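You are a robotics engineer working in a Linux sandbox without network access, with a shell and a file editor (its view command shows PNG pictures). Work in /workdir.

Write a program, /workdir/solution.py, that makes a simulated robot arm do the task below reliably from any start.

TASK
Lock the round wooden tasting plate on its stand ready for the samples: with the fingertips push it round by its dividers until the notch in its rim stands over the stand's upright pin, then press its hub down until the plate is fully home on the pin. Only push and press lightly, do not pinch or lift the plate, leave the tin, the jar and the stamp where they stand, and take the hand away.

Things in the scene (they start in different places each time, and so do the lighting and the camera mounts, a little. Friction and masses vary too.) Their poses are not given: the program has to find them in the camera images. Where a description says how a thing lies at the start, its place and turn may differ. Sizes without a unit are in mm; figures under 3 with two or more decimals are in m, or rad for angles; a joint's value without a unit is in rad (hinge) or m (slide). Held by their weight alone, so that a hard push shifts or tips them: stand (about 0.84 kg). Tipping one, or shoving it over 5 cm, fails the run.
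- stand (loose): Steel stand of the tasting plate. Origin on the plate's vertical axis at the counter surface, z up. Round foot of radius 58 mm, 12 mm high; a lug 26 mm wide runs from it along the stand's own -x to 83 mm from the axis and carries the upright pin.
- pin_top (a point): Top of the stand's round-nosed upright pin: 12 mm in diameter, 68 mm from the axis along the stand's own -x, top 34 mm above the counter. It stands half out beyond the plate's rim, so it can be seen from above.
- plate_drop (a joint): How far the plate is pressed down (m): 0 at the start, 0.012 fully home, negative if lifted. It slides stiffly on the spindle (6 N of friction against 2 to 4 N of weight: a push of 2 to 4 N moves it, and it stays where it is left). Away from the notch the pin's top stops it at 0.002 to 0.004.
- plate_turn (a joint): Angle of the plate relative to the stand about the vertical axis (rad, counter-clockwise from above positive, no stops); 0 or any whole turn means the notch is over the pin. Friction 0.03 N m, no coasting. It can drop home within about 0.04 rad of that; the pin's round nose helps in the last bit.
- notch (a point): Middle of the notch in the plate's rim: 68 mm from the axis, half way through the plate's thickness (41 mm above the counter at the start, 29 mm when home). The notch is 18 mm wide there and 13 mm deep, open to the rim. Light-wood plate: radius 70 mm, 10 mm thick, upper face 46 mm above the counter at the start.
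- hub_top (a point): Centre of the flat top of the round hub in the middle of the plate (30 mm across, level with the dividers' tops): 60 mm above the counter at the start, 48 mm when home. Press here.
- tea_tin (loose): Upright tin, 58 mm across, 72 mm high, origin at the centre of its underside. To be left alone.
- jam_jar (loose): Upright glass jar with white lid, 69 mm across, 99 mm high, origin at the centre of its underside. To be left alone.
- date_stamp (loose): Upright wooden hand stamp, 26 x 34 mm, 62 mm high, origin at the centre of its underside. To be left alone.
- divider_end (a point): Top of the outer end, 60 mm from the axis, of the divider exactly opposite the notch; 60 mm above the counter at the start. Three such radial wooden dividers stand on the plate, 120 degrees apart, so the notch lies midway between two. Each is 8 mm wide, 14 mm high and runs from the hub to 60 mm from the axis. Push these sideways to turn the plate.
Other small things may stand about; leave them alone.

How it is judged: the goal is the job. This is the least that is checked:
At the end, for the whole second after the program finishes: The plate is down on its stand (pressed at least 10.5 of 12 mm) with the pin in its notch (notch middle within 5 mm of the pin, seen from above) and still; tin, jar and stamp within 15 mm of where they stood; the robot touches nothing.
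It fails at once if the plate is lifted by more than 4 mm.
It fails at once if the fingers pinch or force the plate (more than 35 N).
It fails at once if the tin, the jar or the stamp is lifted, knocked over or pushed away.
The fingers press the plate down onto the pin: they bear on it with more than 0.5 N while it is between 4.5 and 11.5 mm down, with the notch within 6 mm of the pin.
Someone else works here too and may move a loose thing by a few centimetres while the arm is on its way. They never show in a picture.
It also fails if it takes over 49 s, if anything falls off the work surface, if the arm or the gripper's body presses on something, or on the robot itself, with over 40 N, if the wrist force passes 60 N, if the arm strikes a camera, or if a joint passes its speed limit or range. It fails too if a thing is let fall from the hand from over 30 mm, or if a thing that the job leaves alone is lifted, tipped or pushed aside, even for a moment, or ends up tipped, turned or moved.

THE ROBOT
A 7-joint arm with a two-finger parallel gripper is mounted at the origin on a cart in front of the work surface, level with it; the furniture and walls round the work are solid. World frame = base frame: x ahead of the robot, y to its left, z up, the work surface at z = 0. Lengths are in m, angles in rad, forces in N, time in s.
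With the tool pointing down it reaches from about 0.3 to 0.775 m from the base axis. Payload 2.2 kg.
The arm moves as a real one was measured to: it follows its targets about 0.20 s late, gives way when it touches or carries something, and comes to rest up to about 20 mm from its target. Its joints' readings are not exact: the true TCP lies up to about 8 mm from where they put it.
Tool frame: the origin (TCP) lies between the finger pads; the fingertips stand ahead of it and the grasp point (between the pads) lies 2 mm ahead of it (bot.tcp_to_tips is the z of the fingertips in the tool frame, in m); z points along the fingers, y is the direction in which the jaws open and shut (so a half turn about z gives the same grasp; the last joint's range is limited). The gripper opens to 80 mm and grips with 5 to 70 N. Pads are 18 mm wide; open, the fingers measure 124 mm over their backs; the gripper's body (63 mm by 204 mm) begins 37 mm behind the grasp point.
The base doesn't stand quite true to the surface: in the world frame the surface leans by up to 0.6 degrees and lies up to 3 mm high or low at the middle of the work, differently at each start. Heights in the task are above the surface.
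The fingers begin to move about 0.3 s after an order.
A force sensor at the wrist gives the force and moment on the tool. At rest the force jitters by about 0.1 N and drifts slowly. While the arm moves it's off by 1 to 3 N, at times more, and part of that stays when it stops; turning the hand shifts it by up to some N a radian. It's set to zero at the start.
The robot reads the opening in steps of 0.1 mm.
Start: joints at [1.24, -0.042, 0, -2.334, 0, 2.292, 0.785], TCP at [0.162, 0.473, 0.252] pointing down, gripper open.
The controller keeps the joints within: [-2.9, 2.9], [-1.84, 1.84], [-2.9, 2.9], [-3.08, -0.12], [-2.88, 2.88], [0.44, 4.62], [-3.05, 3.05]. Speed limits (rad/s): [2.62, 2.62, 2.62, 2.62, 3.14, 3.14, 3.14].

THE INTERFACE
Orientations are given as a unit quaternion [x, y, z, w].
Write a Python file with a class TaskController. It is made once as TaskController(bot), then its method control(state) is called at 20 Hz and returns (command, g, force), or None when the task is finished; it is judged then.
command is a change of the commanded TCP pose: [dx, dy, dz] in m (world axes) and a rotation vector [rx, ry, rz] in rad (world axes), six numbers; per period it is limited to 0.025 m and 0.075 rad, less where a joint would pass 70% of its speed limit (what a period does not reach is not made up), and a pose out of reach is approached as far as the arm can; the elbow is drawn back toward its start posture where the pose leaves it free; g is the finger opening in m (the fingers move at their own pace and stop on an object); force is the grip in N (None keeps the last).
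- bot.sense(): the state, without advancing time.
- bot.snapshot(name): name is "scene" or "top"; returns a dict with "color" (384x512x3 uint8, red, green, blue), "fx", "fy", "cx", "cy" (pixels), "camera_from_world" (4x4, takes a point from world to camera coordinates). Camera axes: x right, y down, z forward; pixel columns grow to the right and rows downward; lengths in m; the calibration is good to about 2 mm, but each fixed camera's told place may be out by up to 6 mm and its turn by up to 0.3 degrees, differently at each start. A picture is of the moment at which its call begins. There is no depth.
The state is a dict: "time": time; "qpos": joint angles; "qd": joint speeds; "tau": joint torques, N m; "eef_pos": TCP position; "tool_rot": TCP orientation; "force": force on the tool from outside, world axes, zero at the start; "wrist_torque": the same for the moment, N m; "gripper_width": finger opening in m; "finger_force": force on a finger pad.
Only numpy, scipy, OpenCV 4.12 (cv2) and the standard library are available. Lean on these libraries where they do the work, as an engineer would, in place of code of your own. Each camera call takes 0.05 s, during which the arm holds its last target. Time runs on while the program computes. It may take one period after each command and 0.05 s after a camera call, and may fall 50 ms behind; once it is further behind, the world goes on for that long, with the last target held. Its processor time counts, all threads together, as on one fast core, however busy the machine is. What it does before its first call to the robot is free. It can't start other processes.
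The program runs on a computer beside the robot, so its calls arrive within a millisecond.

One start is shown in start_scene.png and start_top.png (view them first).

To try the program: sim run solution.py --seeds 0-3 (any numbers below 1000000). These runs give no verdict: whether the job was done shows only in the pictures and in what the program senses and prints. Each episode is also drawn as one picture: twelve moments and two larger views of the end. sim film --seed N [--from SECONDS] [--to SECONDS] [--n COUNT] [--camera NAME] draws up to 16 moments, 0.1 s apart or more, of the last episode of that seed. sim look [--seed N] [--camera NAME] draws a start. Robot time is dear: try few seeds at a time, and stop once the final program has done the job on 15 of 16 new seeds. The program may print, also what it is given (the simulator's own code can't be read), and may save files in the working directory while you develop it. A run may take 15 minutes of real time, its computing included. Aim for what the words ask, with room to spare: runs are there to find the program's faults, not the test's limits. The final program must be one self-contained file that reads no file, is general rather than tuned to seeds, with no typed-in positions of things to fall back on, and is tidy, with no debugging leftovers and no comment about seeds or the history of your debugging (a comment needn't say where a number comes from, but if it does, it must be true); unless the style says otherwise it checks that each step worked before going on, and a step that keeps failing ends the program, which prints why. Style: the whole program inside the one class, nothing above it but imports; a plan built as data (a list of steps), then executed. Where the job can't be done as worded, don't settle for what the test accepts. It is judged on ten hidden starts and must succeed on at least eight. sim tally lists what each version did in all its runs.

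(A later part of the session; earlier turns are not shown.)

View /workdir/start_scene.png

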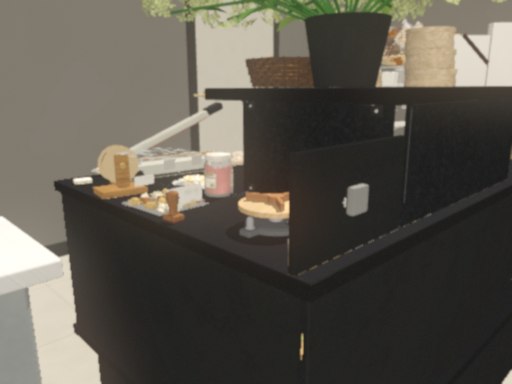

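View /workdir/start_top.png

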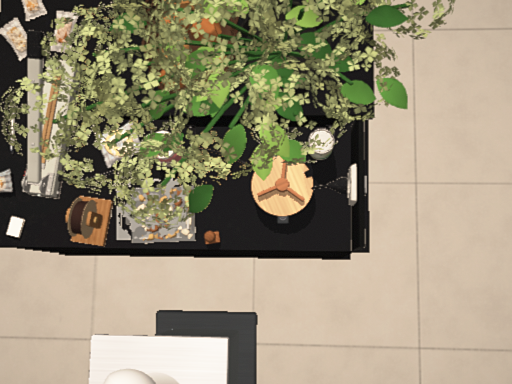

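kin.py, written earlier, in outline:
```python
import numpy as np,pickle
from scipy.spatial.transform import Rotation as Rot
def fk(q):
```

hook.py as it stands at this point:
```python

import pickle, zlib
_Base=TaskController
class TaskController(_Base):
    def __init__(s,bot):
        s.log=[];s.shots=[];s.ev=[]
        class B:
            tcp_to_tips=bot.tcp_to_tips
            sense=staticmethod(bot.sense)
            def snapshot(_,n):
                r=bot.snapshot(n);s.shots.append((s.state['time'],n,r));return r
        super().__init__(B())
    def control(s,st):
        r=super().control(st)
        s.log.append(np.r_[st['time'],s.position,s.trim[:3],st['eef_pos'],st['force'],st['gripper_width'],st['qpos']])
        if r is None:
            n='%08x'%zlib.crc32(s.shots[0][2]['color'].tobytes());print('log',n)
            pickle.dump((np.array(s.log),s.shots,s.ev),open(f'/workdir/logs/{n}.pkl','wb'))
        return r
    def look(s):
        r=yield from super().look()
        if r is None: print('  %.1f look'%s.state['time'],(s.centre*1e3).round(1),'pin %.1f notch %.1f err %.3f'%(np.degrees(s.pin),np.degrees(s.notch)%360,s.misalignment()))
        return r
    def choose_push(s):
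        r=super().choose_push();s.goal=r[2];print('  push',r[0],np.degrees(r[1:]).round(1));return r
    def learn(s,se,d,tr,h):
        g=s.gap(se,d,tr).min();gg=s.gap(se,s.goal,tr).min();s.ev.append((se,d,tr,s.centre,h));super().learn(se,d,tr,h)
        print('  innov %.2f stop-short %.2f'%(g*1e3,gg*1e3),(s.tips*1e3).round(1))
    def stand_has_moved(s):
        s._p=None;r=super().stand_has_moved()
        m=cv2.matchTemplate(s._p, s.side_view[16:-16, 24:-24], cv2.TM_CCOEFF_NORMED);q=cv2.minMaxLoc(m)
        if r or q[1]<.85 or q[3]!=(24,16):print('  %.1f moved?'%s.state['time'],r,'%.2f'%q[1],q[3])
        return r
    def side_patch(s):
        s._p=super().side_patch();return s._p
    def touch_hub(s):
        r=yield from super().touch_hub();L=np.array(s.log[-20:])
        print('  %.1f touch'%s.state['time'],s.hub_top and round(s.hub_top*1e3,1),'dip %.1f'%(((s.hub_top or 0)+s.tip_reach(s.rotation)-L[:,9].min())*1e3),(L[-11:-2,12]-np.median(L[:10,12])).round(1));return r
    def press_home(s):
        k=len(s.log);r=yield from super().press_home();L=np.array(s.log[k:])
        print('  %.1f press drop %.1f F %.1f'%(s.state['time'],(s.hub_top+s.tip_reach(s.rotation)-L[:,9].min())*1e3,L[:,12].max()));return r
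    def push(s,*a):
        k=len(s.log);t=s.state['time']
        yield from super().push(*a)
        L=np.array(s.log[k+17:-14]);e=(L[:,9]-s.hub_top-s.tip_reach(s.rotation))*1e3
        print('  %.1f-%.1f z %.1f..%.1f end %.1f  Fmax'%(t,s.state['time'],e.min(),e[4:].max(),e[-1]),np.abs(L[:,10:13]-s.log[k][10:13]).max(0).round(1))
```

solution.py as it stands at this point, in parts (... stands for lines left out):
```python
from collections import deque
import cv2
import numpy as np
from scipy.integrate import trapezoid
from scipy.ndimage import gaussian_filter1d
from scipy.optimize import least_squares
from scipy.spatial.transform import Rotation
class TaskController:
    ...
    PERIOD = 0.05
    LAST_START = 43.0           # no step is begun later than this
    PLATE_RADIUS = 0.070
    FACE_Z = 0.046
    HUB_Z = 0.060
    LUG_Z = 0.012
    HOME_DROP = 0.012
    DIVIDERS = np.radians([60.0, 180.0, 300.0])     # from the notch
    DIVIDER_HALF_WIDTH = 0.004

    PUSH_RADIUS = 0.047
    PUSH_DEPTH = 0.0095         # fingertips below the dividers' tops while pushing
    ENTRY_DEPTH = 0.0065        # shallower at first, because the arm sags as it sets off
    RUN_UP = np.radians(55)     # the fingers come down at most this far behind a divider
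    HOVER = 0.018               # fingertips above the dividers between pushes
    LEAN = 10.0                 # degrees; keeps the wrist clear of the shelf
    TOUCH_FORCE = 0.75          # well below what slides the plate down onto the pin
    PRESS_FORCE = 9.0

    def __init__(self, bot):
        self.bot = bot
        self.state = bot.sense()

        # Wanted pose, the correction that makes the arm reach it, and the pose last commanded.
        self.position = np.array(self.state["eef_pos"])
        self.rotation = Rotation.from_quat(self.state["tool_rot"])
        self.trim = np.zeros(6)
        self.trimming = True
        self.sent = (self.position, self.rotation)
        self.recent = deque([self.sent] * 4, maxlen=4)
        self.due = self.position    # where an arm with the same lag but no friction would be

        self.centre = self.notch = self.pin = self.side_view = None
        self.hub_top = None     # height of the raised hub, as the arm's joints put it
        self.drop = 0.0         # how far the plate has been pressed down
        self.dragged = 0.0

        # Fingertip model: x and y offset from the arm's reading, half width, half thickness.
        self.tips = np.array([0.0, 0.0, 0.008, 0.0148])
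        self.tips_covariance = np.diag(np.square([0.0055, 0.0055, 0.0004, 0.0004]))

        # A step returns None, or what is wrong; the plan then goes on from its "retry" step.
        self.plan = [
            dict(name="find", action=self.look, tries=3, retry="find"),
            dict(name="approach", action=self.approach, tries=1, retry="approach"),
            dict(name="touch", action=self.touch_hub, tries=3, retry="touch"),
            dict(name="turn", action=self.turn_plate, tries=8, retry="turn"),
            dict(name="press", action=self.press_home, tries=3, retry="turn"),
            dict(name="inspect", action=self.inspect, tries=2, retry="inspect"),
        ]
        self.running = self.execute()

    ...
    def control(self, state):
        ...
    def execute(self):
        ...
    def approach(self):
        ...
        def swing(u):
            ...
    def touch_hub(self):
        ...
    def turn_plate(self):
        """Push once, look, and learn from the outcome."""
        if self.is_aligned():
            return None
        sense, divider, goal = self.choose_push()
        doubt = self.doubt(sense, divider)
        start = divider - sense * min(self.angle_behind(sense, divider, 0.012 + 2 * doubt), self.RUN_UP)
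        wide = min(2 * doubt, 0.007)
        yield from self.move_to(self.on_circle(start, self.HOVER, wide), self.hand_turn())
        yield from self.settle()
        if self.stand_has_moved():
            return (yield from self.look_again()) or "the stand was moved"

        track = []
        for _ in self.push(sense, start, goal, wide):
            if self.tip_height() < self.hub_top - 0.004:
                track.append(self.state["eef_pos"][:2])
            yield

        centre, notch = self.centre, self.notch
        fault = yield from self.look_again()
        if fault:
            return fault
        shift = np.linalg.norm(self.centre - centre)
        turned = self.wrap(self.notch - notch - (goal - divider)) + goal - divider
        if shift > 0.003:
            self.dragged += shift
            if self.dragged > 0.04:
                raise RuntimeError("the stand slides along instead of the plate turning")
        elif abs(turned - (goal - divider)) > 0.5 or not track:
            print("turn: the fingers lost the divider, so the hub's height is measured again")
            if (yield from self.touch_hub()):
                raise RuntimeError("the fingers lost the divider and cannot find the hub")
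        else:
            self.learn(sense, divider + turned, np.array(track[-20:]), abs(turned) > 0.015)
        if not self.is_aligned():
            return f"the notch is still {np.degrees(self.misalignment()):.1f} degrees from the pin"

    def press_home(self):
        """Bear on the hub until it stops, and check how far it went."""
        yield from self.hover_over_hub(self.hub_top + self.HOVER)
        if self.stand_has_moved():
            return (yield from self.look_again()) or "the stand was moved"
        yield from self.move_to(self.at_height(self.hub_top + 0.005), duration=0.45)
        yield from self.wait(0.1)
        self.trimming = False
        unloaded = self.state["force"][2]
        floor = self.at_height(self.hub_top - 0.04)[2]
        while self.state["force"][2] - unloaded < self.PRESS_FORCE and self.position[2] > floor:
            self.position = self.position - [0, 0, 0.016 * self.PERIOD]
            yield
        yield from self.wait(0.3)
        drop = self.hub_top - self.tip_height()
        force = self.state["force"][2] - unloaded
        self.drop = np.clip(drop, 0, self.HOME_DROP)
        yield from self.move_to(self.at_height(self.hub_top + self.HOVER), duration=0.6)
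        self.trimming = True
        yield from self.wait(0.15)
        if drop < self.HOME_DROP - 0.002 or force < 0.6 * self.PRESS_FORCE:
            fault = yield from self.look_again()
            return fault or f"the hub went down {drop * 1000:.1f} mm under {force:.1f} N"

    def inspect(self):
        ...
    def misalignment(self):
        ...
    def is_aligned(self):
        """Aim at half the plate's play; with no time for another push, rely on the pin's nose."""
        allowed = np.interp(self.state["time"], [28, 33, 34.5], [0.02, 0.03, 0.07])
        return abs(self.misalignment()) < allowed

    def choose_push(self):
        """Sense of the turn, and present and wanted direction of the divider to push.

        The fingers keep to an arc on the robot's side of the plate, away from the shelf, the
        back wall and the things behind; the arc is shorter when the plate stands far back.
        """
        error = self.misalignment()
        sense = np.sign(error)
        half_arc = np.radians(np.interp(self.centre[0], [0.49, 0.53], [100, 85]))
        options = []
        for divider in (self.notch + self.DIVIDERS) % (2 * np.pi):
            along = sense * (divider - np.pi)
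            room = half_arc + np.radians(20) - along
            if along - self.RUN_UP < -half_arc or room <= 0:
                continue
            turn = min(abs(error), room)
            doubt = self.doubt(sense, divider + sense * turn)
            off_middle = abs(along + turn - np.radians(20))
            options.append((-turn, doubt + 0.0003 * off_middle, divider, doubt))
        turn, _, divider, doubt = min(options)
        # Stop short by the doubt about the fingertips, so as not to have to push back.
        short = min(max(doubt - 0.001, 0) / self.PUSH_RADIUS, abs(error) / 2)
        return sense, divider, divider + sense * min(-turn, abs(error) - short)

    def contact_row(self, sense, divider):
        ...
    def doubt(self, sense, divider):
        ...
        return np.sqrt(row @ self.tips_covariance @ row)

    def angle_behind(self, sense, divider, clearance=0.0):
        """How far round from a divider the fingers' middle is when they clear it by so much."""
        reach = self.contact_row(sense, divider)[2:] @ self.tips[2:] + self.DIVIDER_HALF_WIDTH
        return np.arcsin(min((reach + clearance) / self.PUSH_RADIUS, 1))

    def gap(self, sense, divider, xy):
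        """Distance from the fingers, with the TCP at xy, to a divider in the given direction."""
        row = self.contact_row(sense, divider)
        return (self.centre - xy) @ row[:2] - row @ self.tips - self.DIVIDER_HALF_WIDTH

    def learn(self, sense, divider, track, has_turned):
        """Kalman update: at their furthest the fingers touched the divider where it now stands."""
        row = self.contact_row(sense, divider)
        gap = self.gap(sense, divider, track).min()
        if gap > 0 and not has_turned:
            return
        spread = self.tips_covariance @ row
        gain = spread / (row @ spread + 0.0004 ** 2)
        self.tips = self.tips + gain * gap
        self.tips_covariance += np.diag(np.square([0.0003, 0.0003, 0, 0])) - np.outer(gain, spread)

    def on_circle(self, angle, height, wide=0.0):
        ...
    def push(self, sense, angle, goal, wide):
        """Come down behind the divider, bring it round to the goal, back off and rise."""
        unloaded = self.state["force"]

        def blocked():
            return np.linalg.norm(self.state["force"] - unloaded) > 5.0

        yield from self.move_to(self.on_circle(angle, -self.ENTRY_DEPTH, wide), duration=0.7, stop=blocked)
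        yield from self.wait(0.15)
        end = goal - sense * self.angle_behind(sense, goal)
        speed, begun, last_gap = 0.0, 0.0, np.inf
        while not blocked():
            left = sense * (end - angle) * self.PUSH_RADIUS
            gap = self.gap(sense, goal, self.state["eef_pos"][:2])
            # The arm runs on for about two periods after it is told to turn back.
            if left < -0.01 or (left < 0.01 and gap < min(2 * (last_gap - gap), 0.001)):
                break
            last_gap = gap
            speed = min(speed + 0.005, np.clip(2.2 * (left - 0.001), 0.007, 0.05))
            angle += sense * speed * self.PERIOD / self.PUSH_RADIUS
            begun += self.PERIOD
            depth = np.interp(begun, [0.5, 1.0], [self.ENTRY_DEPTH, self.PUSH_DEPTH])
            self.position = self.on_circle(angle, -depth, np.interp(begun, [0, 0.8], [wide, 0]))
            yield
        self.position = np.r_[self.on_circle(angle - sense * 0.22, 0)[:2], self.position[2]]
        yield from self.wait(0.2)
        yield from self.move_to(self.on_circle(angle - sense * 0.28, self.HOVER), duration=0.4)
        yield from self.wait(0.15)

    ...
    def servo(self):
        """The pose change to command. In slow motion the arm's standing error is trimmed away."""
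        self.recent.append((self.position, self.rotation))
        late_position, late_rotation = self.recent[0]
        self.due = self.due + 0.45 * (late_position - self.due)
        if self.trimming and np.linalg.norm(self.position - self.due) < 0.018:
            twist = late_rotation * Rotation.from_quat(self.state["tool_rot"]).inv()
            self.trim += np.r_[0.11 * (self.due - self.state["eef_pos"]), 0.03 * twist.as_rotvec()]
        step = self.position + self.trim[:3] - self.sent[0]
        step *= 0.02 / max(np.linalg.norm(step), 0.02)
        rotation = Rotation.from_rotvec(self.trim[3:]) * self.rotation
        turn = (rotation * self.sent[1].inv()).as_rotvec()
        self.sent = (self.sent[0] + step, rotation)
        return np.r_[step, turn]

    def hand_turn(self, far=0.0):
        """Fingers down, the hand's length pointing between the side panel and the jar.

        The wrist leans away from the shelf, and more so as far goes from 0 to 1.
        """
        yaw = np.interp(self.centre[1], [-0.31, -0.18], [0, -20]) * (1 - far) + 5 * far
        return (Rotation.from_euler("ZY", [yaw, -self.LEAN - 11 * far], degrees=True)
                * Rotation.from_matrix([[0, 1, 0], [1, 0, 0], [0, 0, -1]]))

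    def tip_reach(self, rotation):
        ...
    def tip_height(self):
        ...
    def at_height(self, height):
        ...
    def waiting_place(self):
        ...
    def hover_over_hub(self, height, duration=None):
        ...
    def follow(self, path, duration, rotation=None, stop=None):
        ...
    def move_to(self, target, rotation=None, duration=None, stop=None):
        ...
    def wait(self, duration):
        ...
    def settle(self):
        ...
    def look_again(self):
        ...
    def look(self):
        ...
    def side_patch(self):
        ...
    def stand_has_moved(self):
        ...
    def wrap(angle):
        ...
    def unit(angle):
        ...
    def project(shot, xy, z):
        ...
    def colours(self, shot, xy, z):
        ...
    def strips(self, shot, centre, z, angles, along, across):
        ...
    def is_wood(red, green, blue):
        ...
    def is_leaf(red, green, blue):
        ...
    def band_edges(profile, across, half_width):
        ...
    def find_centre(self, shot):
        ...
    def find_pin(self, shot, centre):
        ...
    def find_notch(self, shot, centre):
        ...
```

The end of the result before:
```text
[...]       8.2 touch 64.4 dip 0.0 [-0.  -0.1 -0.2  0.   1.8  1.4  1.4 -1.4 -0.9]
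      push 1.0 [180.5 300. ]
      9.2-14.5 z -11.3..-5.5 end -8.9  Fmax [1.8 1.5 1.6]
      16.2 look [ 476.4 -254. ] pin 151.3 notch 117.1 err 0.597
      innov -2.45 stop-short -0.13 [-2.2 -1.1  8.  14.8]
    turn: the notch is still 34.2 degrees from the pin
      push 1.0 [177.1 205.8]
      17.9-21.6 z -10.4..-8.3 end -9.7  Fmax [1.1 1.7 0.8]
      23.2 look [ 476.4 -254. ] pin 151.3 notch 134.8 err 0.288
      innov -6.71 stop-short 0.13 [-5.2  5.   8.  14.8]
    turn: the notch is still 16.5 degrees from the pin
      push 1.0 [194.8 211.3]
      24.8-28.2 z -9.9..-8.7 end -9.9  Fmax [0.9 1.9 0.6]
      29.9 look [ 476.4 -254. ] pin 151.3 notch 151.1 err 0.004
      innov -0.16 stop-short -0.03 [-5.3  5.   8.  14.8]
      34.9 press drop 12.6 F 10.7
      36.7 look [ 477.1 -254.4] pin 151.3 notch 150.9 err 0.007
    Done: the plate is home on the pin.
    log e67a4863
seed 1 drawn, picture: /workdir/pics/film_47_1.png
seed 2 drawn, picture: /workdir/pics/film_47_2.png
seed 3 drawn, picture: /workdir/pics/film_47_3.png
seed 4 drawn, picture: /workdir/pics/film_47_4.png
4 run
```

```bash
cd /workdir; cat > pl2.py <<'E'
import pickle,numpy as np,sys
from kin import *
np.set_printoptions(suppress=True,linewidth=220,precision=1,floatmode='fixed')
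L,S,E=pickle.load(open(f'logs/{sys.argv[1]}.pkl','rb'))
for i in range(5,len(L)-1,2):
  l=L[i]
  if float(sys.argv[2])<l[0]<float(sys.argv[3]): print('%.2f'%l[0],l[1:4]*1e3,l[4:7]*1e3,(l[7:10]-L[i-4,1:4])*1e3,l[10:13],((L[i+1,14:]-L[i-1,14:])*1e3).round().astype(int))
E
python3 pl2.py d75f052b 17.7 21.5; echo; python3 pl2.py de0fe161 10.2 14.3
```

```text
17.75 [ 438.7 -340.5   92.8] [ 5.7 -8.1 -6.4] [-2.3  3.9  2.1] [0.1 1.4 1.1] [  1 -15  -3  11  -8  -5   1]
17.90 [ 438.7 -340.5   91.5] [ 6.0 -8.4 -6.4] [-1.3  0.4 -1.1] [0.7 1.3 0.7] [  0 -17  -2  12  -9  -6   1]
18.00 [ 438.7 -340.5   88.0] [ 6.2 -8.3 -6.0] [-0.6 -0.6 -2.3] [0.3 1.0 0.8] [ 0 -7  0  4 -5 -3  2]
18.10 [ 438.7 -340.5   83.2] [ 6.2 -8.1 -5.6] [-0.2 -1.2 -1.9] [0.6 1.1 0.9] [ 0 -6 -1  3 -8 -1  5]
18.20 [ 438.7 -340.5   78.0] [ 6.3 -7.8 -5.4] [-0.2 -1.3 -0.2] [0.7 1.1 1.4] [  3  -6  -5   2 -12   0   8]
18.30 [ 438.7 -340.5   73.2] [ 6.4 -7.5 -5.6] [-0.6 -1.3  1.1] [0.6 1.5 0.9] [  6  -8  -8   3 -15   0  10]
18.40 [ 438.7 -340.5   69.7] [ 6.6 -7.3 -5.9] [-1.1 -0.9  1.7] [1.1 0.6 0.8] [  8 -10 -10   4 -16   0  11]
18.50 [ 438.7 -340.5   68.3] [ 6.9 -7.1 -6.1] [-1.3 -0.5  1.5] [-0.1  1.2  1.3] [  7 -11  -9   5 -15   0  10]
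18.60 [ 438.7 -340.5   68.3] [ 7.1 -7.1 -6.1] [-1.1  0.0  0.6] [-0.0  1.1  0.5] [  5 -11  -5   5 -12   0   7]
18.70 [ 438.7 -340.0   68.3] [ 7.3 -7.2 -5.8] [-0.5  0.4 -0.9] [0.5 0.6 0.6] [ 1 -8 -1  4 -8  0  5]
18.80 [ 437.9 -338.6   68.3] [ 7.2 -7.2 -5.3] [ 0.3  0.3 -2.0] [0.4 1.0 0.7] [ 0 -5  0  3 -5  0  3]
18.90 [ 436.2 -336.5   68.3] [ 7.1 -7.2 -4.8] [ 0.7 -0.4 -2.5] [0.4 0.6 0.9] [ 0 -2  0  1 -5  0  4]
19.00 [ 433.7 -333.8   68.3] [ 6.8 -6.9 -4.2] [ 1.6 -1.8 -2.8] [0.2 0.9 0.6] [ 0  0  0  0 -5  0  5]
19.10 [ 430.7 -330.3   68.3] [ 6.1 -6.1 -3.6] [ 3.3 -3.9 -2.8] [0.4 0.9 0.7] [ 0  0  0 -1 -6  0  6]
19.20 [ 427.5 -326.0   68.0] [ 5.1 -5.0 -2.9] [ 5.4 -5.8 -3.3] [0.1 0.3 0.9] [ 0  0  0 -4 -7  0  8]
19.30 [ 424.9 -321.5   67.4] [ 3.6 -3.7 -2.0] [ 7.3 -6.0 -4.5] [0.7 0.3 0.0] [ -4   0   4 -10  -9   0  11]
19.40 [ 422.8 -316.7   66.8] [ 1.9 -2.5 -0.8] [ 8.2 -5.1 -5.4] [ 1.1 -0.1  0.4] [ -9   0   7 -15 -11   0  13]
19.50 [ 420.8 -312.1   66.2] [ 0.2 -1.7  0.5] [ 7.7 -3.9 -6.0] [0.6 1.3 0.8] [-11   1   8 -17 -12   1  13]
19.60 [ 419.1 -307.6   65.6] [-1.2 -1.1  1.8] [ 6.8 -3.5 -5.6] [ 0.9 -0.2  1.0] [-12   4   8 -17 -11   5  13]
19.70 [ 418.0 -303.8   65.3] [-2.4 -0.4  2.8] [ 5.5 -3.4 -4.5] [ 0.2 -0.6  0.9] [-11   7   7 -18 -10   6  13]
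19.80 [ 417.3 -300.8   65.3] [-3.3  0.2  3.6] [ 4.0 -3.2 -3.2] [ 2.3 -1.3  0.0] [-10   8   6 -17  -9   6  13]
19.90 [ 417.0 -298.3   65.3] [-3.8  0.7  4.1] [ 2.2 -3.1 -1.9] [ 0.8 -0.2 -0.0] [ -8   8   6 -15  -7   4  11]
20.00 [ 416.8 -296.4   65.3] [-4.0  1.2  4.4] [ 0.5 -2.5 -0.9] [ 0.6 -0.5  0.2] [ -6   7   5 -12  -6   2  10]
20.10 [ 416.7 -294.8   65.3] [-3.9  1.5  4.5] [-0.8 -1.6 -0.1] [ 0.4  0.0 -0.2] [ -4   6   5 -10  -6   1   9]
20.20 [ 416.6 -293.6   65.3] [-3.5  1.6  4.4] [-1.6 -0.8  0.5] [0.6 0.4 0.8] [-2  4  4 -7 -5  1  8]
20.30 [ 416.6 -292.6   65.3] [-3.1  1.6  4.2] [-2.0 -0.1  0.9] [ 0.5 -0.3  0.2] [-1  2  3 -4 -5  0  7]
20.40 [ 416.6 -291.9   65.3] [-2.6  1.5  4.0] [-2.0  0.4  1.1] [ 0.4 -0.3  0.3] [ 0  0  2 -3 -5  0  6]
20.50 [ 416.6 -291.2   65.3] [-2.2  1.3  3.7] [-1.9  0.6  1.2] [ 0.8 -0.1  0.4] [ 0  0  1 -1 -5  0  5]
20.60 [ 416.6 -290.5   65.3] [-1.8  1.2  3.5] [-1.7  0.6  1.2] [ 0.4 -0.5  0.5] [ 0  0  1 -1 -4  0  4]
20.70 [ 416.7 -289.8   65.3] [-1.4  1.0  3.2] [-1.7  0.3  1.2] [ 0.8 -0.3  0.8] [ 0  0  1 -1 -4  0  4]
20.80 [ 416.7 -289.1   65.3] [-1.1  1.0  2.9] [-1.6 -0.0  1.3] [ 0.4 -0.6  0.6] [ 0  0  1 -1 -4  0  4]
20.90 [ 416.8 -288.4   65.3] [-0.7  1.0  2.6] [-1.5 -0.3  1.3] [ 0.3 -0.9  0.3] [ 0  0  1 -1 -4  0  4]
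21.00 [ 416.9 -287.7   65.3] [-0.4  1.1  2.3] [-1.5 -0.5  1.4] [ 0.5 -0.1  0.6] [ 0  0  1 -1 -4  0  4]
21.10 [ 416.9 -287.0   65.3] [-0.1  1.2  2.0] [-1.4 -0.6  1.4] [ 0.5 -0.3  0.6] [ 0  0  1 -1 -4  0  4]
21.20 [ 417.0 -286.3   65.3] [0.2 1.3 1.7] [-1.4 -0.6  1.5] [ 0.3 -0.1  0.3] [ 0  0  1 -1 -3  0  4]
21.30 [ 416.8 -296.6   65.3] [0.5 1.5 1.4] [-1.3 -0.7  1.5] [ 0.5 -0.2  0.7] [ 0  0  1 -1 -3  0  3]
21.40 [ 416.8 -296.6   65.3] [0.8 1.2 1.1] [-1.6 -1.5  1.5] [0.1 0.7 0.9] [-2  0  0  0  0  0  0]

10.35 [ 396.5 -317.0   86.4] [ 3.0 -1.8 -0.3] [-1.2  0.2  0.3] [-0.5  0.2 -0.1] [ 0 -1  2  0  0 -2  0]
10.45 [ 396.5 -317.0   82.2] [ 3.2 -2.0 -0.5] [-0.8  0.8  0.8] [-0.5  0.2 -0.1] [ 0 -1  0  0  0 -1  0]
10.55 [ 396.5 -317.0   77.0] [ 3.4 -2.2 -1.1] [-0.8  1.3  2.8] [-0.6  0.1  0.3] [ 0 -4  0  0  0 -1  0]
10.65 [ 396.5 -317.0   71.9] [ 3.5 -2.7 -2.1] [-0.9  2.3  5.5] [-1.0  0.0 -0.3] [ 3 -5 -6  0  0  0  0]
10.75 [ 396.5 -317.0   67.7] [ 4.0 -3.4 -3.5] [-2.4  3.4  6.6] [-0.0  0.9 -0.3] [  9  -7 -14   2  -6   0   0]
10.85 [ 396.5 -317.0   65.2] [ 4.7 -4.2 -4.7] [-3.8  3.7  6.1] [ 0.2  0.9 -0.4] [ 13 -11 -17   6 -13   0   0]
10.95 [ 396.5 -317.0   64.8] [ 5.7 -4.9 -5.7] [-4.4  3.3  4.5] [-0.2  0.4 -0.1] [ 12 -13 -15   8 -13   0   0]
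11.05 [ 396.5 -317.0   64.8] [ 6.6 -5.6 -6.1] [-3.9  2.8  2.4] [-0.6  0.3  0.1] [  8 -13 -10   8 -10   0   0]
11.15 [ 396.1 -315.9   64.8] [ 7.2 -6.1 -6.1] [-2.6  2.1 -0.0] [-0.3  0.0 -0.3] [  4 -10  -4   7  -7   0   1]
11.25 [ 394.7 -314.2   64.8] [ 7.5 -6.4 -5.9] [-1.0  1.5 -1.1] [-0.7  0.4  0.0] [ 1 -7 -1  4 -5  0  2]
11.35 [ 392.4 -312.1   64.8] [ 7.5 -6.5 -5.6] [ 0.3  0.2 -1.6] [-0.4  0.2  0.1] [ 0 -3  0  1 -5  0  4]
11.45 [ 389.4 -309.2   64.8] [ 7.2 -6.3 -5.2] [ 1.8 -1.1 -1.9] [-0.8  0.3 -0.1] [ 0 -1  0  0 -6  0  6]
11.55 [ 385.8 -305.5   64.8] [ 6.4 -5.7 -4.7] [ 4.1 -3.3 -2.0] [-0.5  0.1  0.2] [ 0  0  0 -1 -7  0  7]
11.65 [ 382.6 -301.3   64.2] [ 5.1 -4.7 -4.2] [ 6.7 -4.9 -2.6] [ 0.2 -0.7 -0.1] [ 0  0  0 -5 -9  0 10]
11.75 [ 379.8 -296.9   63.6] [ 3.4 -3.6 -3.4] [ 8.4 -5.2 -4.2] [ 0.3  0.1 -0.5] [ -3   0   0 -10 -12   0  12]
11.85 [ 377.6 -292.3   63.0] [ 1.7 -2.7 -2.2] [ 8.2 -4.7 -6.0] [ 0.2  0.4 -0.9] [ -7   0   1 -14 -14   3  13]
11.95 [ 375.2 -287.9   62.4] [ 0.1 -1.8 -0.6] [ 7.2 -3.8 -7.1] [ 0.5  0.7 -0.2] [-11   2   4 -16 -14   7  13]
12.05 [ 373.2 -283.3   61.8] [-1.2 -1.1  0.8] [ 6.0 -3.8 -6.4] [-0.2 -0.4 -0.2] [-13   6   7 -18 -12   7  13]
12.15 [ 371.8 -278.5   61.8] [-2.2 -0.5  2.1] [ 4.5 -3.0 -5.3] [-0.4 -0.1  0.3] [-13   8   7 -19 -11   7  14]
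12.25 [ 370.8 -273.6   61.8] [-2.9 -0.1  3.0] [ 3.1 -2.4 -3.7] [-0.2 -0.4  0.7] [-11   9   8 -17 -10   6  14]
12.35 [ 370.4 -268.7   61.8] [-3.3  0.3  3.7] [ 1.9 -2.1 -2.3] [ 0.2 -0.3 -0.2] [ -9  10   8 -16 -10   4  15]
12.45 [ 370.5 -264.5   61.8] [-3.5  0.6  4.0] [ 0.8 -1.7 -1.0] [ 0.5 -0.6 -0.6] [ -6   9   8 -15 -10   3  17]
12.55 [ 370.8 -261.2   61.8] [-3.4  0.8  4.0] [-0.2 -1.7  0.0] [ 0.1 -1.1 -0.0] [ -3   8   6 -11 -10   2  18]
12.65 [ 371.2 -258.7   61.8] [-3.2  1.0  3.9] [-1.0 -1.4  0.8] [ 0.1 -1.3  0.3] [ 0  6  5 -9 -9  1 16]
12.75 [ 371.6 -256.6   61.8] [-2.9  1.1  3.6] [-1.5 -0.9  1.4] [ 0.3 -1.3 -0.3] [ 0  3  4 -6 -9  0 14]
12.85 [ 372.0 -255.1   61.8] [-2.5  1.1  3.2] [-1.9 -0.4  1.7] [-0.3 -1.1 -0.2] [ 0  1  3 -4 -8  0 12]
12.95 [ 372.3 -253.8   61.8] [-2.1  1.0  2.9] [-2.2 -0.2  1.8] [ 0.4 -0.6  0.2] [ 0  0  2 -3 -8  0 10]
13.05 [ 372.6 -252.8   61.8] [-1.6  1.0  2.5] [-2.4 -0.3  1.8] [ 0.0 -1.0  0.1] [ 0  0  1 -2 -7  0  8]
13.15 [ 372.9 -252.1   61.8] [-1.0  1.1  2.0] [-2.6 -0.5  1.9] [-0.0 -1.0  0.2] [ 0  0  1 -1 -6  0  7]
13.25 [ 373.1 -251.4   61.8] [-0.4  1.2  1.6] [-2.7 -0.7  2.1] [-0.5 -1.1  0.1] [ 0  0  1 -1 -6  0  6]
13.35 [ 373.4 -250.7   61.8] [0.2 1.3 1.1] [-2.7 -0.8  2.2] [-0.4 -1.1  0.6] [ 0  0  1 -1 -5  0  6]
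13.45 [ 373.6 -250.1   61.8] [0.8 1.5 0.6] [-2.8 -0.9  2.3] [-0.3 -0.9  0.2] [ 0  0  1 -1 -5  0  5]
13.55 [ 373.9 -249.4   61.8] [1.4 1.7 0.1] [-2.9 -1.1  2.4] [-0.7 -1.0 -0.3] [ 0  0  1 -1 -5  0  5]
13.65 [ 374.1 -248.8   61.8] [ 2.0  1.9 -0.5] [-3.0 -1.2  2.5] [-0.2 -0.8 -0.1] [ 0  0  1 -1 -5  0  5]
13.75 [ 374.4 -248.2   61.8] [ 2.7  2.2 -1.0] [-3.0 -1.3  2.6] [-0.7 -1.2  0.4] [ 0 -1  1 -1 -4  0  5]
13.85 [ 374.7 -247.5   61.8] [ 3.3  2.4 -1.6] [-2.9 -1.2  2.6] [-0.7 -1.4  0.1] [ 1 -2  0  0 -4  0  5]
13.95 [ 375.0 -246.9   61.8] [ 3.9  2.6 -2.2] [-2.6 -0.8  2.4] [-0.7 -1.0  0.6] [ 1 -3  0  0 -4  0  5]
14.05 [ 371.7 -256.3   61.8] [ 4.4  2.6 -2.7] [-2.1 -0.1  2.2] [-1.0 -0.8  1.1] [ 1 -3  1  0 -4 -1  5]
14.15 [ 371.7 -256.3   61.8] [ 4.8  2.5 -3.1] [-1.7  0.5  2.0] [-0.4 -0.5  1.2] [ 0 -2  1  1 -1 -3  2]
14.25 [ 371.6 -256.4   63.0] [ 4.8  1.3 -3.5] [1.3 9.1 1.5] [-0.7  0.0 -0.0] [ 0 -2  0  2  0 -6  0]
```

```bash
cd /workdir; cat > ed.py <<'E'
s=open('solution.py').read()
def rep(a,b):
    global s
    assert s.count(a)==1,a
    s=s.replace(a,b)
def between(a,b,new):
    global s
    i=s.index(a);j=s.index(b,i);s=s[:i]+new+s[j:]
def save(): open('solution.py','w').write(s)
E
python3 - <<'E'
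from ed import *
rep("PUSH_RADIUS = 0.047","PUSH_RADIUS = 0.049")
rep('''        doubt = self.doubt(sense, divider)
        start = divider - sense * min(self.angle_behind(sense, divider, 0.012 + 2 * doubt), self.RUN_UP)
        wide = min(2 * doubt, 0.007)
''','''        start = divider - sense * self.run_up(sense, divider)
        wide = min(self.doubt(sense, divider), 0.005)
''')
rep("if along - self.RUN_UP <","if along - self.run_up(sense, divider) <")
rep('''    def gap(self''','''    def run_up(self, sense, divider):
        clearance = 0.010 + 2 * self.doubt(sense, divider)
        return min(self.angle_behind(sense, divider, clearance), self.RUN_UP)

    def gap(self''')
rep("if shift > 0.003:","if shift > 0.008:")
rep('''        if gap > 0 and not has_turned:
            return
''','''        if not has_turned:      # then all that is known is that they fell short
            if gap > 0.001:
                return
            gap -= 0.001
''')
rep("abs(turned) > 0.015","abs(turned) > 0.008")
rep("[0.02, 0.03, 0.07]","[0.026, 0.035, 0.07]")
rep("Aim at half the plate's play;","Keep well inside the plate's play;")
save()
h=open('hook.py').read().replace("st['qpos']])","st['qpos'],s.sent[0],s.sent[1].as_quat(),s.rotation.as_quat(),s.trimming])")
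open('hook.py','w').write(h)
E
cat solution.py hook.py > dev.py && sim run dev.py --seeds 18,21
```

```text
seed 18: ran (33.9 s)
  peaks (forces smoothed over 0.04 s; joint_speed as a share of its limit): {'wrist_N': 11.49, 'joint_speed': 0.44}; upsets: ['stand was moved 35 mm at 4.2 s']
  printed:
      0.2 look [ 462.8 -252.5] pin 167.1 notch 118.3 err 0.852
      3.9 look [ 462.8 -252.5] pin 167.1 notch 118.3 err 0.853
      6.0 moved? True 0.98 (31, 10)
      7.9 look [ 493.3 -236. ] pin 167.0 notch 118.4 err 0.847
      7.9 touch None dip -78.1 [ 0.4  0.9 -1.2 -0.4  1.5  1.   0.5  0.1  0.8]
    touch: the stand was moved
      12.3 touch 63.2 dip 0.0 [-0.4 -0.4 -0.5 -0.6  1.   1.6  1.2 -1.8 -1.9]
      push 1.0 [178.4 221.7]
      13.3 moved? False 0.99 (25, 16)
      13.3-17.4 z -11.2..-5.7 end -10.8  Fmax [1.  1.5 1.4]
      19.1 look [ 493.3 -236.1] pin 167.1 notch 153.0 err 0.247
      innov -6.58 stop-short -0.10 [-3.5  5.5  8.  14.8]
    turn: the notch is still 14.1 degrees from the pin
      push 1.0 [213.  226.6]
      20.7-24.1 z -10.0..-8.8 end -10.0  Fmax [0.6 1.4 0.8]
      25.8 look [ 493.3 -236.1] pin 167.1 notch 168.5 err -0.025
      innov 1.32 stop-short -0.15 [-0.   7.6  8.  14.8]
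      30.8 press drop 12.5 F 9.7
      32.6 look [ 493.6 -236.1] pin 167.2 notch 168.5 err -0.023
    Done: the plate is home on the pin.
    log 3028e017
seed 21: ran (37.95 s)
  peaks (forces smoothed over 0.04 s; joint_speed as a share of its limit): {'wrist_N': 12.5, 'joint_speed': 0.47}
  printed:
      0.2 look [ 464.4 -198.9] pin 152.8 notch 8.3 err 2.523
      3.9 look [ 464.4 -198.9] pin 152.8 notch 8.3 err 2.523
      8.4 touch 62.9 dip 0.0 [ 0.2  0.  -0.3  0.1  1.6  1.6  1.7 -1.6 -1.5]
      push 1.0 [188.3 300. ]
      9.4-14.8 z -9.9..-5.1 end -9.7  Fmax [1.7 2.  1.7]
      16.4 look [ 464.4 -199. ] pin 152.8 notch 133.0 err 0.345
      innov 11.08 stop-short -0.08 [ 8.   7.5  8.1 14.8]
    turn: the notch is still 19.8 degrees from the pin
      push 1.0 [193.  207.6]
      18.1-21.8 z -10.9..-8.4 end -9.6  Fmax [1.6 1.5 0.7]
      23.4 look [ 464.4 -199. ] pin 152.7 notch 142.8 err 0.171
      innov -3.33 stop-short -0.09 [ 5.7 10.1  8.  14.8]
    turn: the notch is still 9.8 degrees from the pin
      push 1.0 [202.8 212.7]
      25.1-28.4 z -10.7..-8.6 end -9.8  Fmax [0.7 1.3 0.9]
      30.0 look [ 464.4 -199. ] pin 152.7 notch 152.5 err 0.002
      innov -0.18 stop-short -0.08 [ 5.6 10.1  8.  14.8]
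      34.9 press drop 12.5 F 11.8
      36.6 look [ 464.6 -199.2] pin 152.7 notch 152.5 err 0.005
    Done: the plate is home on the pin.
    log 5f8091c2
seed 18 drawn, picture: /workdir/pics/film_49_18.png
seed 21 drawn, picture: /workdir/pics/film_49_21.png
2 run
```

```bash
cd /workdir; cat > idn2.py <<'E'
from kin import *
import kin
from scipy.optimize import least_squares
def qcmd(L,k):
    q=L[0,14:21].copy();off=L[0,7:10]-fk(q)[0];Q=[]
    for l in L:
        q=step(q,l[21:24]-off,Rot.from_quat(l[24:28]).as_matrix(),k);Q.append(q)
    return np.array(Q)
def sim(u,c,tau,b,d):
    t=np.arange(len(u));u=np.interp(t-d,t,u)+b;q=u[0];o=np.empty(len(u));a=1-np.exp(-.05/tau)
    for i,x in enumerate(u.tolist()):
        e=x-q
        if e>c:q+=a*(e-c)
        elif e<-c:q+=a*(e+c)
        o[i]=q
    return o
if __name__=='__main__':
  for n in('3028e017','5f8091c2'):
    L=pickle.load(open(f'logs/{n}.pkl','rb'))[0];t=np.arange(0,L[-1,0],.05);idx=np.searchsorted(L[:,0],t+1e-6)-1
    M=np.array([np.interp(t,L[:,0],L[:,i]) for i in range(14,21)]).T
    for k in(.005,.01,.02,.05):
        Q=qcmd(L,k)[idx];P=[];Y=[]
        for j in range(7):
            r=least_squares(lambda p:(sim(Q[:,j],*p)-M[:,j])[200:],[.01,.1,0,2],x_scale=[.01,.1,.01,1],bounds=([0,.01,-.2,0],[.1,1,.2,5]));P.append([r.x[0]*1e3,r.x[1],r.x[2]*1e3,r.x[3],r.fun.std()*1e3])
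        print(n,k);print(np.array(P).T)
E
python3 idn2.py
```

```text
3028e017 0.005
[[  0.00   0.00   0.00  11.83  13.54   0.00  21.21]
 [  0.01   0.38   0.01   0.09   0.11   0.37   0.06]
 [ 55.45  95.40 -57.23 -22.32 121.77  80.40 -63.14]
 [  4.40   5.00   3.95   5.00   5.00   5.00   5.00]
 [ 27.47  43.39  34.36   8.37  58.22  40.21  34.00]]
3028e017 0.01
[[  1.46   0.00   0.78  12.15   9.68   0.00  23.02]
 [  0.01   0.36   0.01   0.08   0.23   0.39   0.05]
 [ 78.61 130.89 -82.83 -25.21 153.79 114.21 -74.61]
 [  4.44   5.00   4.20   5.00   5.00   5.00   4.93]
 [ 28.62  25.92  37.38   7.61  47.63  23.35  31.78]]
3028e017 0.02
[[  3.06   0.00   1.65  13.16  13.80  21.90  24.81]
 [  0.01   0.39   0.01   0.09   0.22   0.20   0.05]
 [ 85.00 140.56 -90.94 -25.31 161.67 119.19 -76.00]
 [  4.57   5.00   4.76   4.70   5.00   5.00   4.93]
 [ 36.72  24.41  46.84   7.53  43.89  24.54  28.68]]
3028e017 0.05
[[  0.79   0.00   0.00  15.41  16.44  15.91  29.64]
 [  0.01   0.85   0.02   0.12   0.44   1.00   0.04]
 [ 86.94 137.44 -94.40 -24.02 160.09 118.75 -72.66]
 [  4.75   0.00   5.00   4.00   5.00   0.00   4.93]
 [ 46.17  27.26  56.82   7.39  40.53  25.47  23.28]]
5f8091c2 0.005
[[  0.00   0.00   0.00   9.12  18.59   0.00  29.46]
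 [  0.01   0.31   0.01   0.10   0.16   0.27   0.07]
 [ 31.42  74.58 -28.13 -20.86  93.70  61.82 -55.18]
 [  4.25   5.00   3.41   5.00   4.99   5.00   5.00]
 [ 47.06  66.35  46.44   8.91  74.11  62.48  37.69]]
5f8091c2 0.01
[[  0.87   0.00   0.00   9.26  11.56   0.00  26.51]
 [  0.01   0.32   0.01   0.10   0.22   0.29   0.07]
 [ 51.66 104.81 -48.45 -22.85 117.87  91.06 -62.96]
 [  4.37   5.00   3.96   5.00   5.00   5.00   5.00]
 [ 32.60  45.29  32.34   8.18  59.29  40.93  35.41]]
5f8091c2 0.02
[[  2.21   0.00   0.00  10.32   5.04   0.00  25.85]
 [  0.01   0.37   0.01   0.09   0.31   0.38   0.06]
 [ 56.03 109.88 -53.51 -22.34 120.78  96.59 -61.93]
 [  4.57   5.00   4.66   5.00   5.00   5.00   5.00]
 [ 29.95  27.64  30.77   7.32  43.61  25.81  30.03]]
5f8091c2 0.05
[[  1.84   0.00   0.00  12.89   8.43   0.00  29.90]
 [  0.01   0.63   0.02   0.13   0.42   0.79   0.06]
 [ 56.37 105.64 -55.38 -20.31 114.69  93.96 -56.68]
 [  4.80   4.44   5.00   4.11   5.00   3.60   4.92]
 [ 39.71  23.83  40.28   6.67  26.28  25.40  21.15]]
```

```bash
cd /workdir; cat > idn3.py <<'E'
from kin import *
from scipy.linalg import null_space
for n in('3028e017','5f8091c2'):
    L=pickle.load(open(f'logs/{n}.pkl','rb'))[0];t=np.arange(0,L[-1,0],.05);idx=np.searchsorted(L[:,0],t+1e-6)-1
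    M=np.array([np.interp(t,L[:,0],L[:,i]) for i in range(14,21)]).T;qd=np.gradient(M,.05,axis=0);qdd=np.gradient(qd,.05,axis=0);C=L[idx];off=L[0,7:10]-fk(M[0])[0]
    F=[fk(q) for q in M];W=np.diag([1,1,1,.2,.2,.2])
    for d in(2,3,4):
        A=[];b=[]
        for i in range(100,len(t)-1):
            if abs(C[i,12])>3 or abs(qd[i]).max()>.6:continue
            p,R,J,_=F[i];e=W@np.r_[C[i-d,21:24]-off-p,(Rot.from_quat(C[i-d,24:28])*Rot.from_matrix(R).inv()).as_rotvec()];J=W@J
            st=abs(qd[i])<.012
            if st.sum()>4:continue
            N=null_space(J[:,st].T).T if st.any() else np.eye(6)
            A.append(N@np.hstack([J*np.sign(qd[i]),J*qd[i],J*qdd[i],np.eye(6)]));b.append(N@e)
        A=np.vstack(A);b=np.hstack(b);x=np.linalg.lstsq(A,b)[0]
        print(n,d,'c',x[:7]*1e3,'tau',x[7:14],'b',x[21:]*1e3,'res %.2f of %.2f'%((A@x-b).std()*1e3,b.std()*1e3))
E
python3 idn3.py
```

```text
3028e017 2 c [ 7.54 15.78  7.47 10.06 18.10  6.45 17.86] tau [0.16 0.22 0.16 0.20 0.16 0.23 0.15] b [ 2.56 -4.95 -0.71 -3.12 -1.42 -0.75] res 1.33 of 6.14
3028e017 3 c [ 7.11 15.39  7.36  9.72 18.01  6.94 17.81] tau [0.11 0.17 0.12 0.15 0.11 0.18 0.10] b [ 2.64 -5.07 -0.74 -3.09 -1.47 -0.73] res 1.30 of 5.11
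3028e017 4 c [ 6.79 15.04  7.32  9.46 17.76  7.09 17.56] tau [0.06 0.13 0.07 0.10 0.06 0.13 0.05] b [ 2.71 -5.14 -0.74 -3.07 -1.52 -0.71] res 1.33 of 4.24
5f8091c2 2 c [ 6.78 17.63  5.72 10.19 11.98  9.20 15.64] tau [0.15 0.20 0.16 0.20 0.18 0.20 0.15] b [ 2.96 -4.52 -0.93 -2.69 -1.45 -0.63] res 1.30 of 5.53
5f8091c2 3 c [ 6.21 17.14  5.42 10.06 11.73  9.59 15.60] tau [0.10 0.16 0.12 0.15 0.13 0.15 0.11] b [ 3.02 -4.60 -0.94 -2.64 -1.49 -0.61] res 1.26 of 4.63
5f8091c2 4 c [ 5.83 16.74  5.40  9.97 11.41  9.44 15.30] tau [0.05 0.12 0.07 0.10 0.08 0.10 0.06] b [ 3.08 -4.65 -0.95 -2.62 -1.52 -0.59] res 1.27 of 3.91
```

```bash
cd /workdir; python3 - <<'E'
from ed import *
rep('''    PRESS_FORCE = 9.0
''','''    PRESS_FORCE = 9.0

    # The arm's links (offset, length, quarter turns of twist) and how far friction holds each
    # joint back from its target.
    LINKS = [(0, 0.333, 0), (0, 0, -1), (0, 0.316, 1), (0.0825, 0, 1),
             (-0.0825, 0.384, -1), (0, 0, 1), (0.088, 0, 1)]
    JOINT_SLACK = np.array([0.0065, 0.016, 0.0065, 0.010, 0.014, 0.008, 0.016])
    GAM=0.8;EPS=0.002;KI=0.11;KR=0.03
''')
rep('''        self.trimming = True
        self.sent''','''        self.trimming = True
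        self.heading = np.zeros(7)  # which way each joint last had to move, from -1 to 1
        self.sent''')
between('''        """The pose change to command.''','''    def hand_turn''','''        """The pose change to command: the wanted pose, plus a lead against the joints' friction,
        plus a trim that takes out what error is left in slow motion."""
        last_position, last_rotation = self.recent[-1]
        wanted = np.r_[self.position - last_position, (self.rotation * last_rotation.inv()).as_rotvec()]
        jacobian = self.jacobian()
        self.heading = np.clip(self.heading + np.linalg.pinv(jacobian) @ wanted / self.EPS, -1, 1)
        lead = self.GAM * jacobian @ (self.JOINT_SLACK * self.heading)

        self.recent.append((self.position, self.rotation))
        late_position, late_rotation = self.recent[0]
        self.due = self.due + 0.45 * (late_position - self.due)
        if self.trimming and np.linalg.norm(self.position - self.due) < 0.018:
            twist = late_rotation * Rotation.from_quat(self.state["tool_rot"]).inv()
            self.trim += np.r_[self.KI * (self.due - self.state["eef_pos"]), self.KR * twist.as_rotvec()]

        correction = lead + self.trim
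        step = self.position + correction[:3] - self.sent[0]
        turn = (Rotation.from_rotvec(correction[3:]) * self.rotation * self.sent[1].inv()).as_rotvec()
        step *= 0.02 / max(np.linalg.norm(step), 0.02)
        turn *= 0.04 / max(np.linalg.norm(turn), 0.04)
        self.sent = (self.sent[0] + step, Rotation.from_rotvec(turn) * self.sent[1])
        return np.r_[step, turn]

    def jacobian(self):
        origin, frame, columns = np.zeros(3), Rotation.identity(), []
        for (offset, length, twist), angle in zip(self.LINKS, self.state["qpos"]):
            origin = origin + frame.apply([offset, 0, 0])
            frame = frame * Rotation.from_euler("XZ", [twist * np.pi / 2, angle])
            axis = frame.apply([0, 0, 1])
            origin = origin + length * axis
            columns.append(np.r_[np.cross(axis, self.state["eef_pos"] - origin), axis])
        return np.transpose(columns)

''')
save()
E
cat > fake.py <<'E'
from kin import *
import solution,sys
from multiprocessing import Pool
lim=np.array([2.62]*4+[3.14]*3)
def episode(a):
    par,c,notch,pin,k,cs=a
    class Bot:
        tcp_to_tips=.011
        def __init__(s):s.q=q0.copy();s.qc=q0.copy();s.H=[q0.copy()]*3;s.t=0;s.p,s.R,_,_=fk(q0);s.mx=0
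        def sense(s):
            p,R,_,_=fk(s.q);return dict(time=s.t,qpos=s.q.copy(),eef_pos=p,tool_rot=Rot.from_matrix(R).as_quat(),force=np.zeros(3))
        def step(s,u):
            s.p=s.p+u[:3];s.R=Rot.from_rotvec(u[3:]).as_matrix()@s.R;n=step(s.qc,s.p,s.R,k);s.mx=max(s.mx,(abs(n-s.qc)/.05/lim).max());s.qc=n;s.H=s.H[1:]+[n];e=s.H[1]-s.q
            C=cs*np.array([6.7,16,6.4,10,15,8,17])*1e-3;s.q=s.q+.05/(np.array([.155,.21,.16,.2,.17,.21,.15]))*(e-np.clip(e,-C,C));s.t+=.05
    b=Bot();out=[]
    class T(solution.TaskController):
        def look(s):
            yield
        def run(s):
            s.centre=np.array(c);s.hub_top=.06
            yield from s.approach();yield from s.hover_over_hub(.078,1.9)
            for i,(n,sg) in enumerate(((notch,1),(pin+.1*np.sign(s.wrap(notch-pin)),.01),(pin-.06*np.sign(s.wrap(notch-pin)),.01))):
                s.notch,s.pin=n,pin;s.tips_covariance=s.tips_covariance*sg if i<2 else s.tips_covariance
                se,d,g=s.choose_push();st=d-se*s.run_up(se,d);t0=b.t
                yield from s.move_to(s.on_circle(st,s.HOVER),s.hand_turn());yield from s.settle();Z=[]
                for _ in s.push(se,st,g,0):
                    p=s.state['eef_pos'];Z.append([s.tip_height()-.06,np.linalg.norm(p[:2]-c)-s.PUSH_RADIUS,s.gap(se,g,p[:2])]);yield
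                yield from s.look_again()
                Z=np.array(Z)*1e3;out.append([Z[:,0].min(),Z[38:-14,0].max() if len(Z)>53 else -9.5,Z[:-10,1].min(),Z[:-10,1].max(),Z[-25:,2].min(),b.t-t0,b.mx])
    for n,v in par.items():setattr(T,n,v)
    s=T(b);s.running=s.run()
    while (u:=s.control(b.sense())) is not None:b.step(u[0])
    return out
if __name__=='__main__':
    r=np.random.default_rng(0);cases=[((r.uniform(.42,.52),r.uniform(-.3,-.18)),r.uniform(0,6.28),r.uniform(2.4,3.9),r.choice([.003,.01]),r.uniform(.85,1.15)) for _ in range(12)]
    with Pool(4) as P:
        for par in eval(sys.argv[1]):
            o=np.vstack(P.map(episode,[(par,*c) for c in cases]))
            print(par,'zmin %.1f zmax %.1f r %.1f %.1f gap %.2f+-%.2f T %.2f speed %.2f'%(o[:,0].min(),o[:,1].max(),o[:,2].min(),o[:,3].max(),o[:,4].mean(),o[:,4].std(),o[:,5].mean(),o[:,6].max()),flush=True)
E
export OMP_NUM_THREADS=1; time python3 fake.py "[dict(GAM=0)]+[dict(GAM=g,EPS=e) for g in (.6,.8,1) for e in (.001,.003,.008)]"
```

```text
{'GAM': 0} zmin -14.0 zmax -7.0 r -8.0 7.5 gap 0.03+-0.28 T 6.54 speed 0.51
{'GAM': 0.6, 'EPS': 0.001} zmin -13.2 zmax -7.4 r -6.8 4.5 gap 0.12+-0.15 T 6.43 speed 0.52
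{'GAM': 0.6, 'EPS': 0.003} zmin -12.6 zmax -7.4 r -6.7 4.3 gap 0.11+-0.18 T 6.46 speed 0.52
{'GAM': 0.6, 'EPS': 0.008} zmin -12.7 zmax -7.2 r -6.6 4.6 gap 0.11+-0.16 T 6.47 speed 0.52
{'GAM': 0.8, 'EPS': 0.001} zmin -13.5 zmax -7.3 r -6.0 4.3 gap 0.12+-0.19 T 6.43 speed 0.53
{'GAM': 0.8, 'EPS': 0.003} zmin -13.5 zmax -7.5 r -6.0 4.7 gap 0.10+-0.17 T 6.46 speed 0.53
{'GAM': 0.8, 'EPS': 0.008} zmin -12.7 zmax -7.5 r -5.9 5.0 gap 0.17+-0.11 T 6.46 speed 0.53
{'GAM': 1, 'EPS': 0.001} zmin -14.5 zmax -7.4 r -5.4 3.7 gap 0.06+-0.27 T 6.45 speed 0.54
{'GAM': 1, 'EPS': 0.003} zmin -14.0 zmax -7.6 r -5.4 5.0 gap 0.10+-0.19 T 6.47 speed 0.53
{'GAM': 1, 'EPS': 0.008} zmin -13.0 zmax -7.4 r -5.3 5.2 gap 0.17+-0.12 T 6.46 speed 0.53

real	0m24.617s
user	1m35.431s
sys	0m0.127s
```

```bash
cd /workdir; python3 - <<'E'
from ed import *
rep("GAM=0.8;EPS=0.002;KI=0.11;KR=0.03","GAM=0;EPS=0.005;KI=0.11;KR=0.03;KZ=.11;PZ=0;V=.05;VB=.05;SH=.0065;H0=-.5;H1=0.;AC=.005")
rep('''self.KI * (self.due - self.state["eef_pos"]), self.KR''','''np.array([self.KI,self.KI,self.KZ]) * (self.due - self.state["eef_pos"]), self.KR''')
rep("correction = lead + self.trim\n","correction = lead + self.trim\n        correction[2]+=self.PZ*(self.due[2]-self.state['eef_pos'][2])*self.trimming\n")
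rep("min(speed + 0.005, np.clip(2.2 * (left - 0.001), 0.007, 0.05))","min(speed + self.AC, np.clip(2.2 * (left - 0.001), 0.007, self.V))")
rep("depth = np.interp(begun, [0.5, 1.0], [self.ENTRY_DEPTH, self.PUSH_DEPTH])","depth = dep(angle)")
rep("        yield from self.move_to(self.on_circle(angle, -self.ENTRY_DEPTH, wide)","        dep=lambda a:np.interp(-sense*np.sin(a),[self.H0,self.H1],[self.SH,self.PUSH_DEPTH])\n        yield from self.move_to(self.on_circle(angle, -dep(angle), wide)")
save()
f=open('fake.py').read()
f=f.replace("s.gap(se,g,p[:2])])","s.gap(se,g,p[:2]),1e-3*-se*np.sin(np.arctan2(p[1]-c[1],p[0]-c[0])+se*.35)])").replace("Z[38:-14,0].max() if len(Z)>53 else -9.5","(Z[32:-14,0]+5.2*(Z[32:-14,3]>0)).max()")
open('fake.py','w').write(f)
E
export OMP_NUM_THREADS=1; python3 fake.py "[dict(GAM=g,**d) for g in (0,.7) for d in ({},dict(SH=.005),dict(KZ=.2),dict(KZ=.2,PZ=.4),dict(V=.035),dict(AC=.002),dict(KZ=.18,SH=.0055,V=.04,AC=.003),dict(KZ=.18,SH=.0055,H0=-.3,H1=.2))]"
```

```text
{'GAM': 0} zmin -14.0 zmax -1.4 r -8.0 8.4 gap 0.09+-0.24 T 6.51 speed 0.51
{'GAM': 0, 'SH': 0.005} zmin -13.8 zmax -0.7 r -8.0 8.5 gap 0.07+-0.26 T 6.51 speed 0.51
{'GAM': 0, 'KZ': 0.2} zmin -13.6 zmax -0.7 r -7.8 7.4 gap 0.10+-0.28 T 6.48 speed 0.51
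{'GAM': 0, 'KZ': 0.2, 'PZ': 0.4} zmin -13.4 zmax -1.3 r -7.8 6.6 gap 0.10+-0.27 T 6.48 speed 0.48
{'GAM': 0, 'V': 0.035} zmin -13.9 zmax -1.1 r -8.0 6.9 gap 0.07+-0.25 T 6.66 speed 0.51
{'GAM': 0, 'AC': 0.002} zmin -14.2 zmax -1.2 r -7.8 6.5 gap 0.07+-0.24 T 6.76 speed 0.51
{'GAM': 0, 'KZ': 0.18, 'SH': 0.0055, 'V': 0.04, 'AC': 0.003} zmin -13.6 zmax -0.3 r -7.7 6.8 gap 0.09+-0.28 T 6.67 speed 0.51
{'GAM': 0, 'KZ': 0.18, 'SH': 0.0055, 'H0': -0.3, 'H1': 0.2} zmin -13.5 zmax 0.5 r -7.9 6.8 gap 0.08+-0.27 T 6.49 speed 0.51
{'GAM': 0.7} zmin -13.2 zmax -0.8 r -6.3 4.7 gap 0.18+-0.12 T 6.45 speed 0.52
{'GAM': 0.7, 'SH': 0.005} zmin -13.3 zmax 0.2 r -6.2 4.6 gap 0.19+-0.12 T 6.45 speed 0.52
{'GAM': 0.7, 'KZ': 0.2} zmin -12.7 zmax -0.2 r -6.2 4.9 gap 0.19+-0.14 T 6.43 speed 0.52
{'GAM': 0.7, 'KZ': 0.2, 'PZ': 0.4} zmin -12.1 zmax -0.5 r -6.0 4.5 gap 0.21+-0.09 T 6.42 speed 0.50
{'GAM': 0.7, 'V': 0.035} zmin -13.2 zmax -0.4 r -6.3 4.9 gap 0.19+-0.11 T 6.59 speed 0.52
{'GAM': 0.7, 'AC': 0.002} zmin -13.2 zmax -0.1 r -6.5 6.0 gap 0.19+-0.10 T 6.68 speed 0.52
{'GAM': 0.7, 'KZ': 0.18, 'SH': 0.0055, 'V': 0.04, 'AC': 0.003} zmin -12.7 zmax 1.1 r -6.2 5.5 gap 0.16+-0.12 T 6.62 speed 0.52
{'GAM': 0.7, 'KZ': 0.18, 'SH': 0.0055, 'H0': -0.3, 'H1': 0.2} zmin -12.4 zmax 1.3 r -6.2 5.0 gap 0.16+-0.15 T 6.45 speed 0.52
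```

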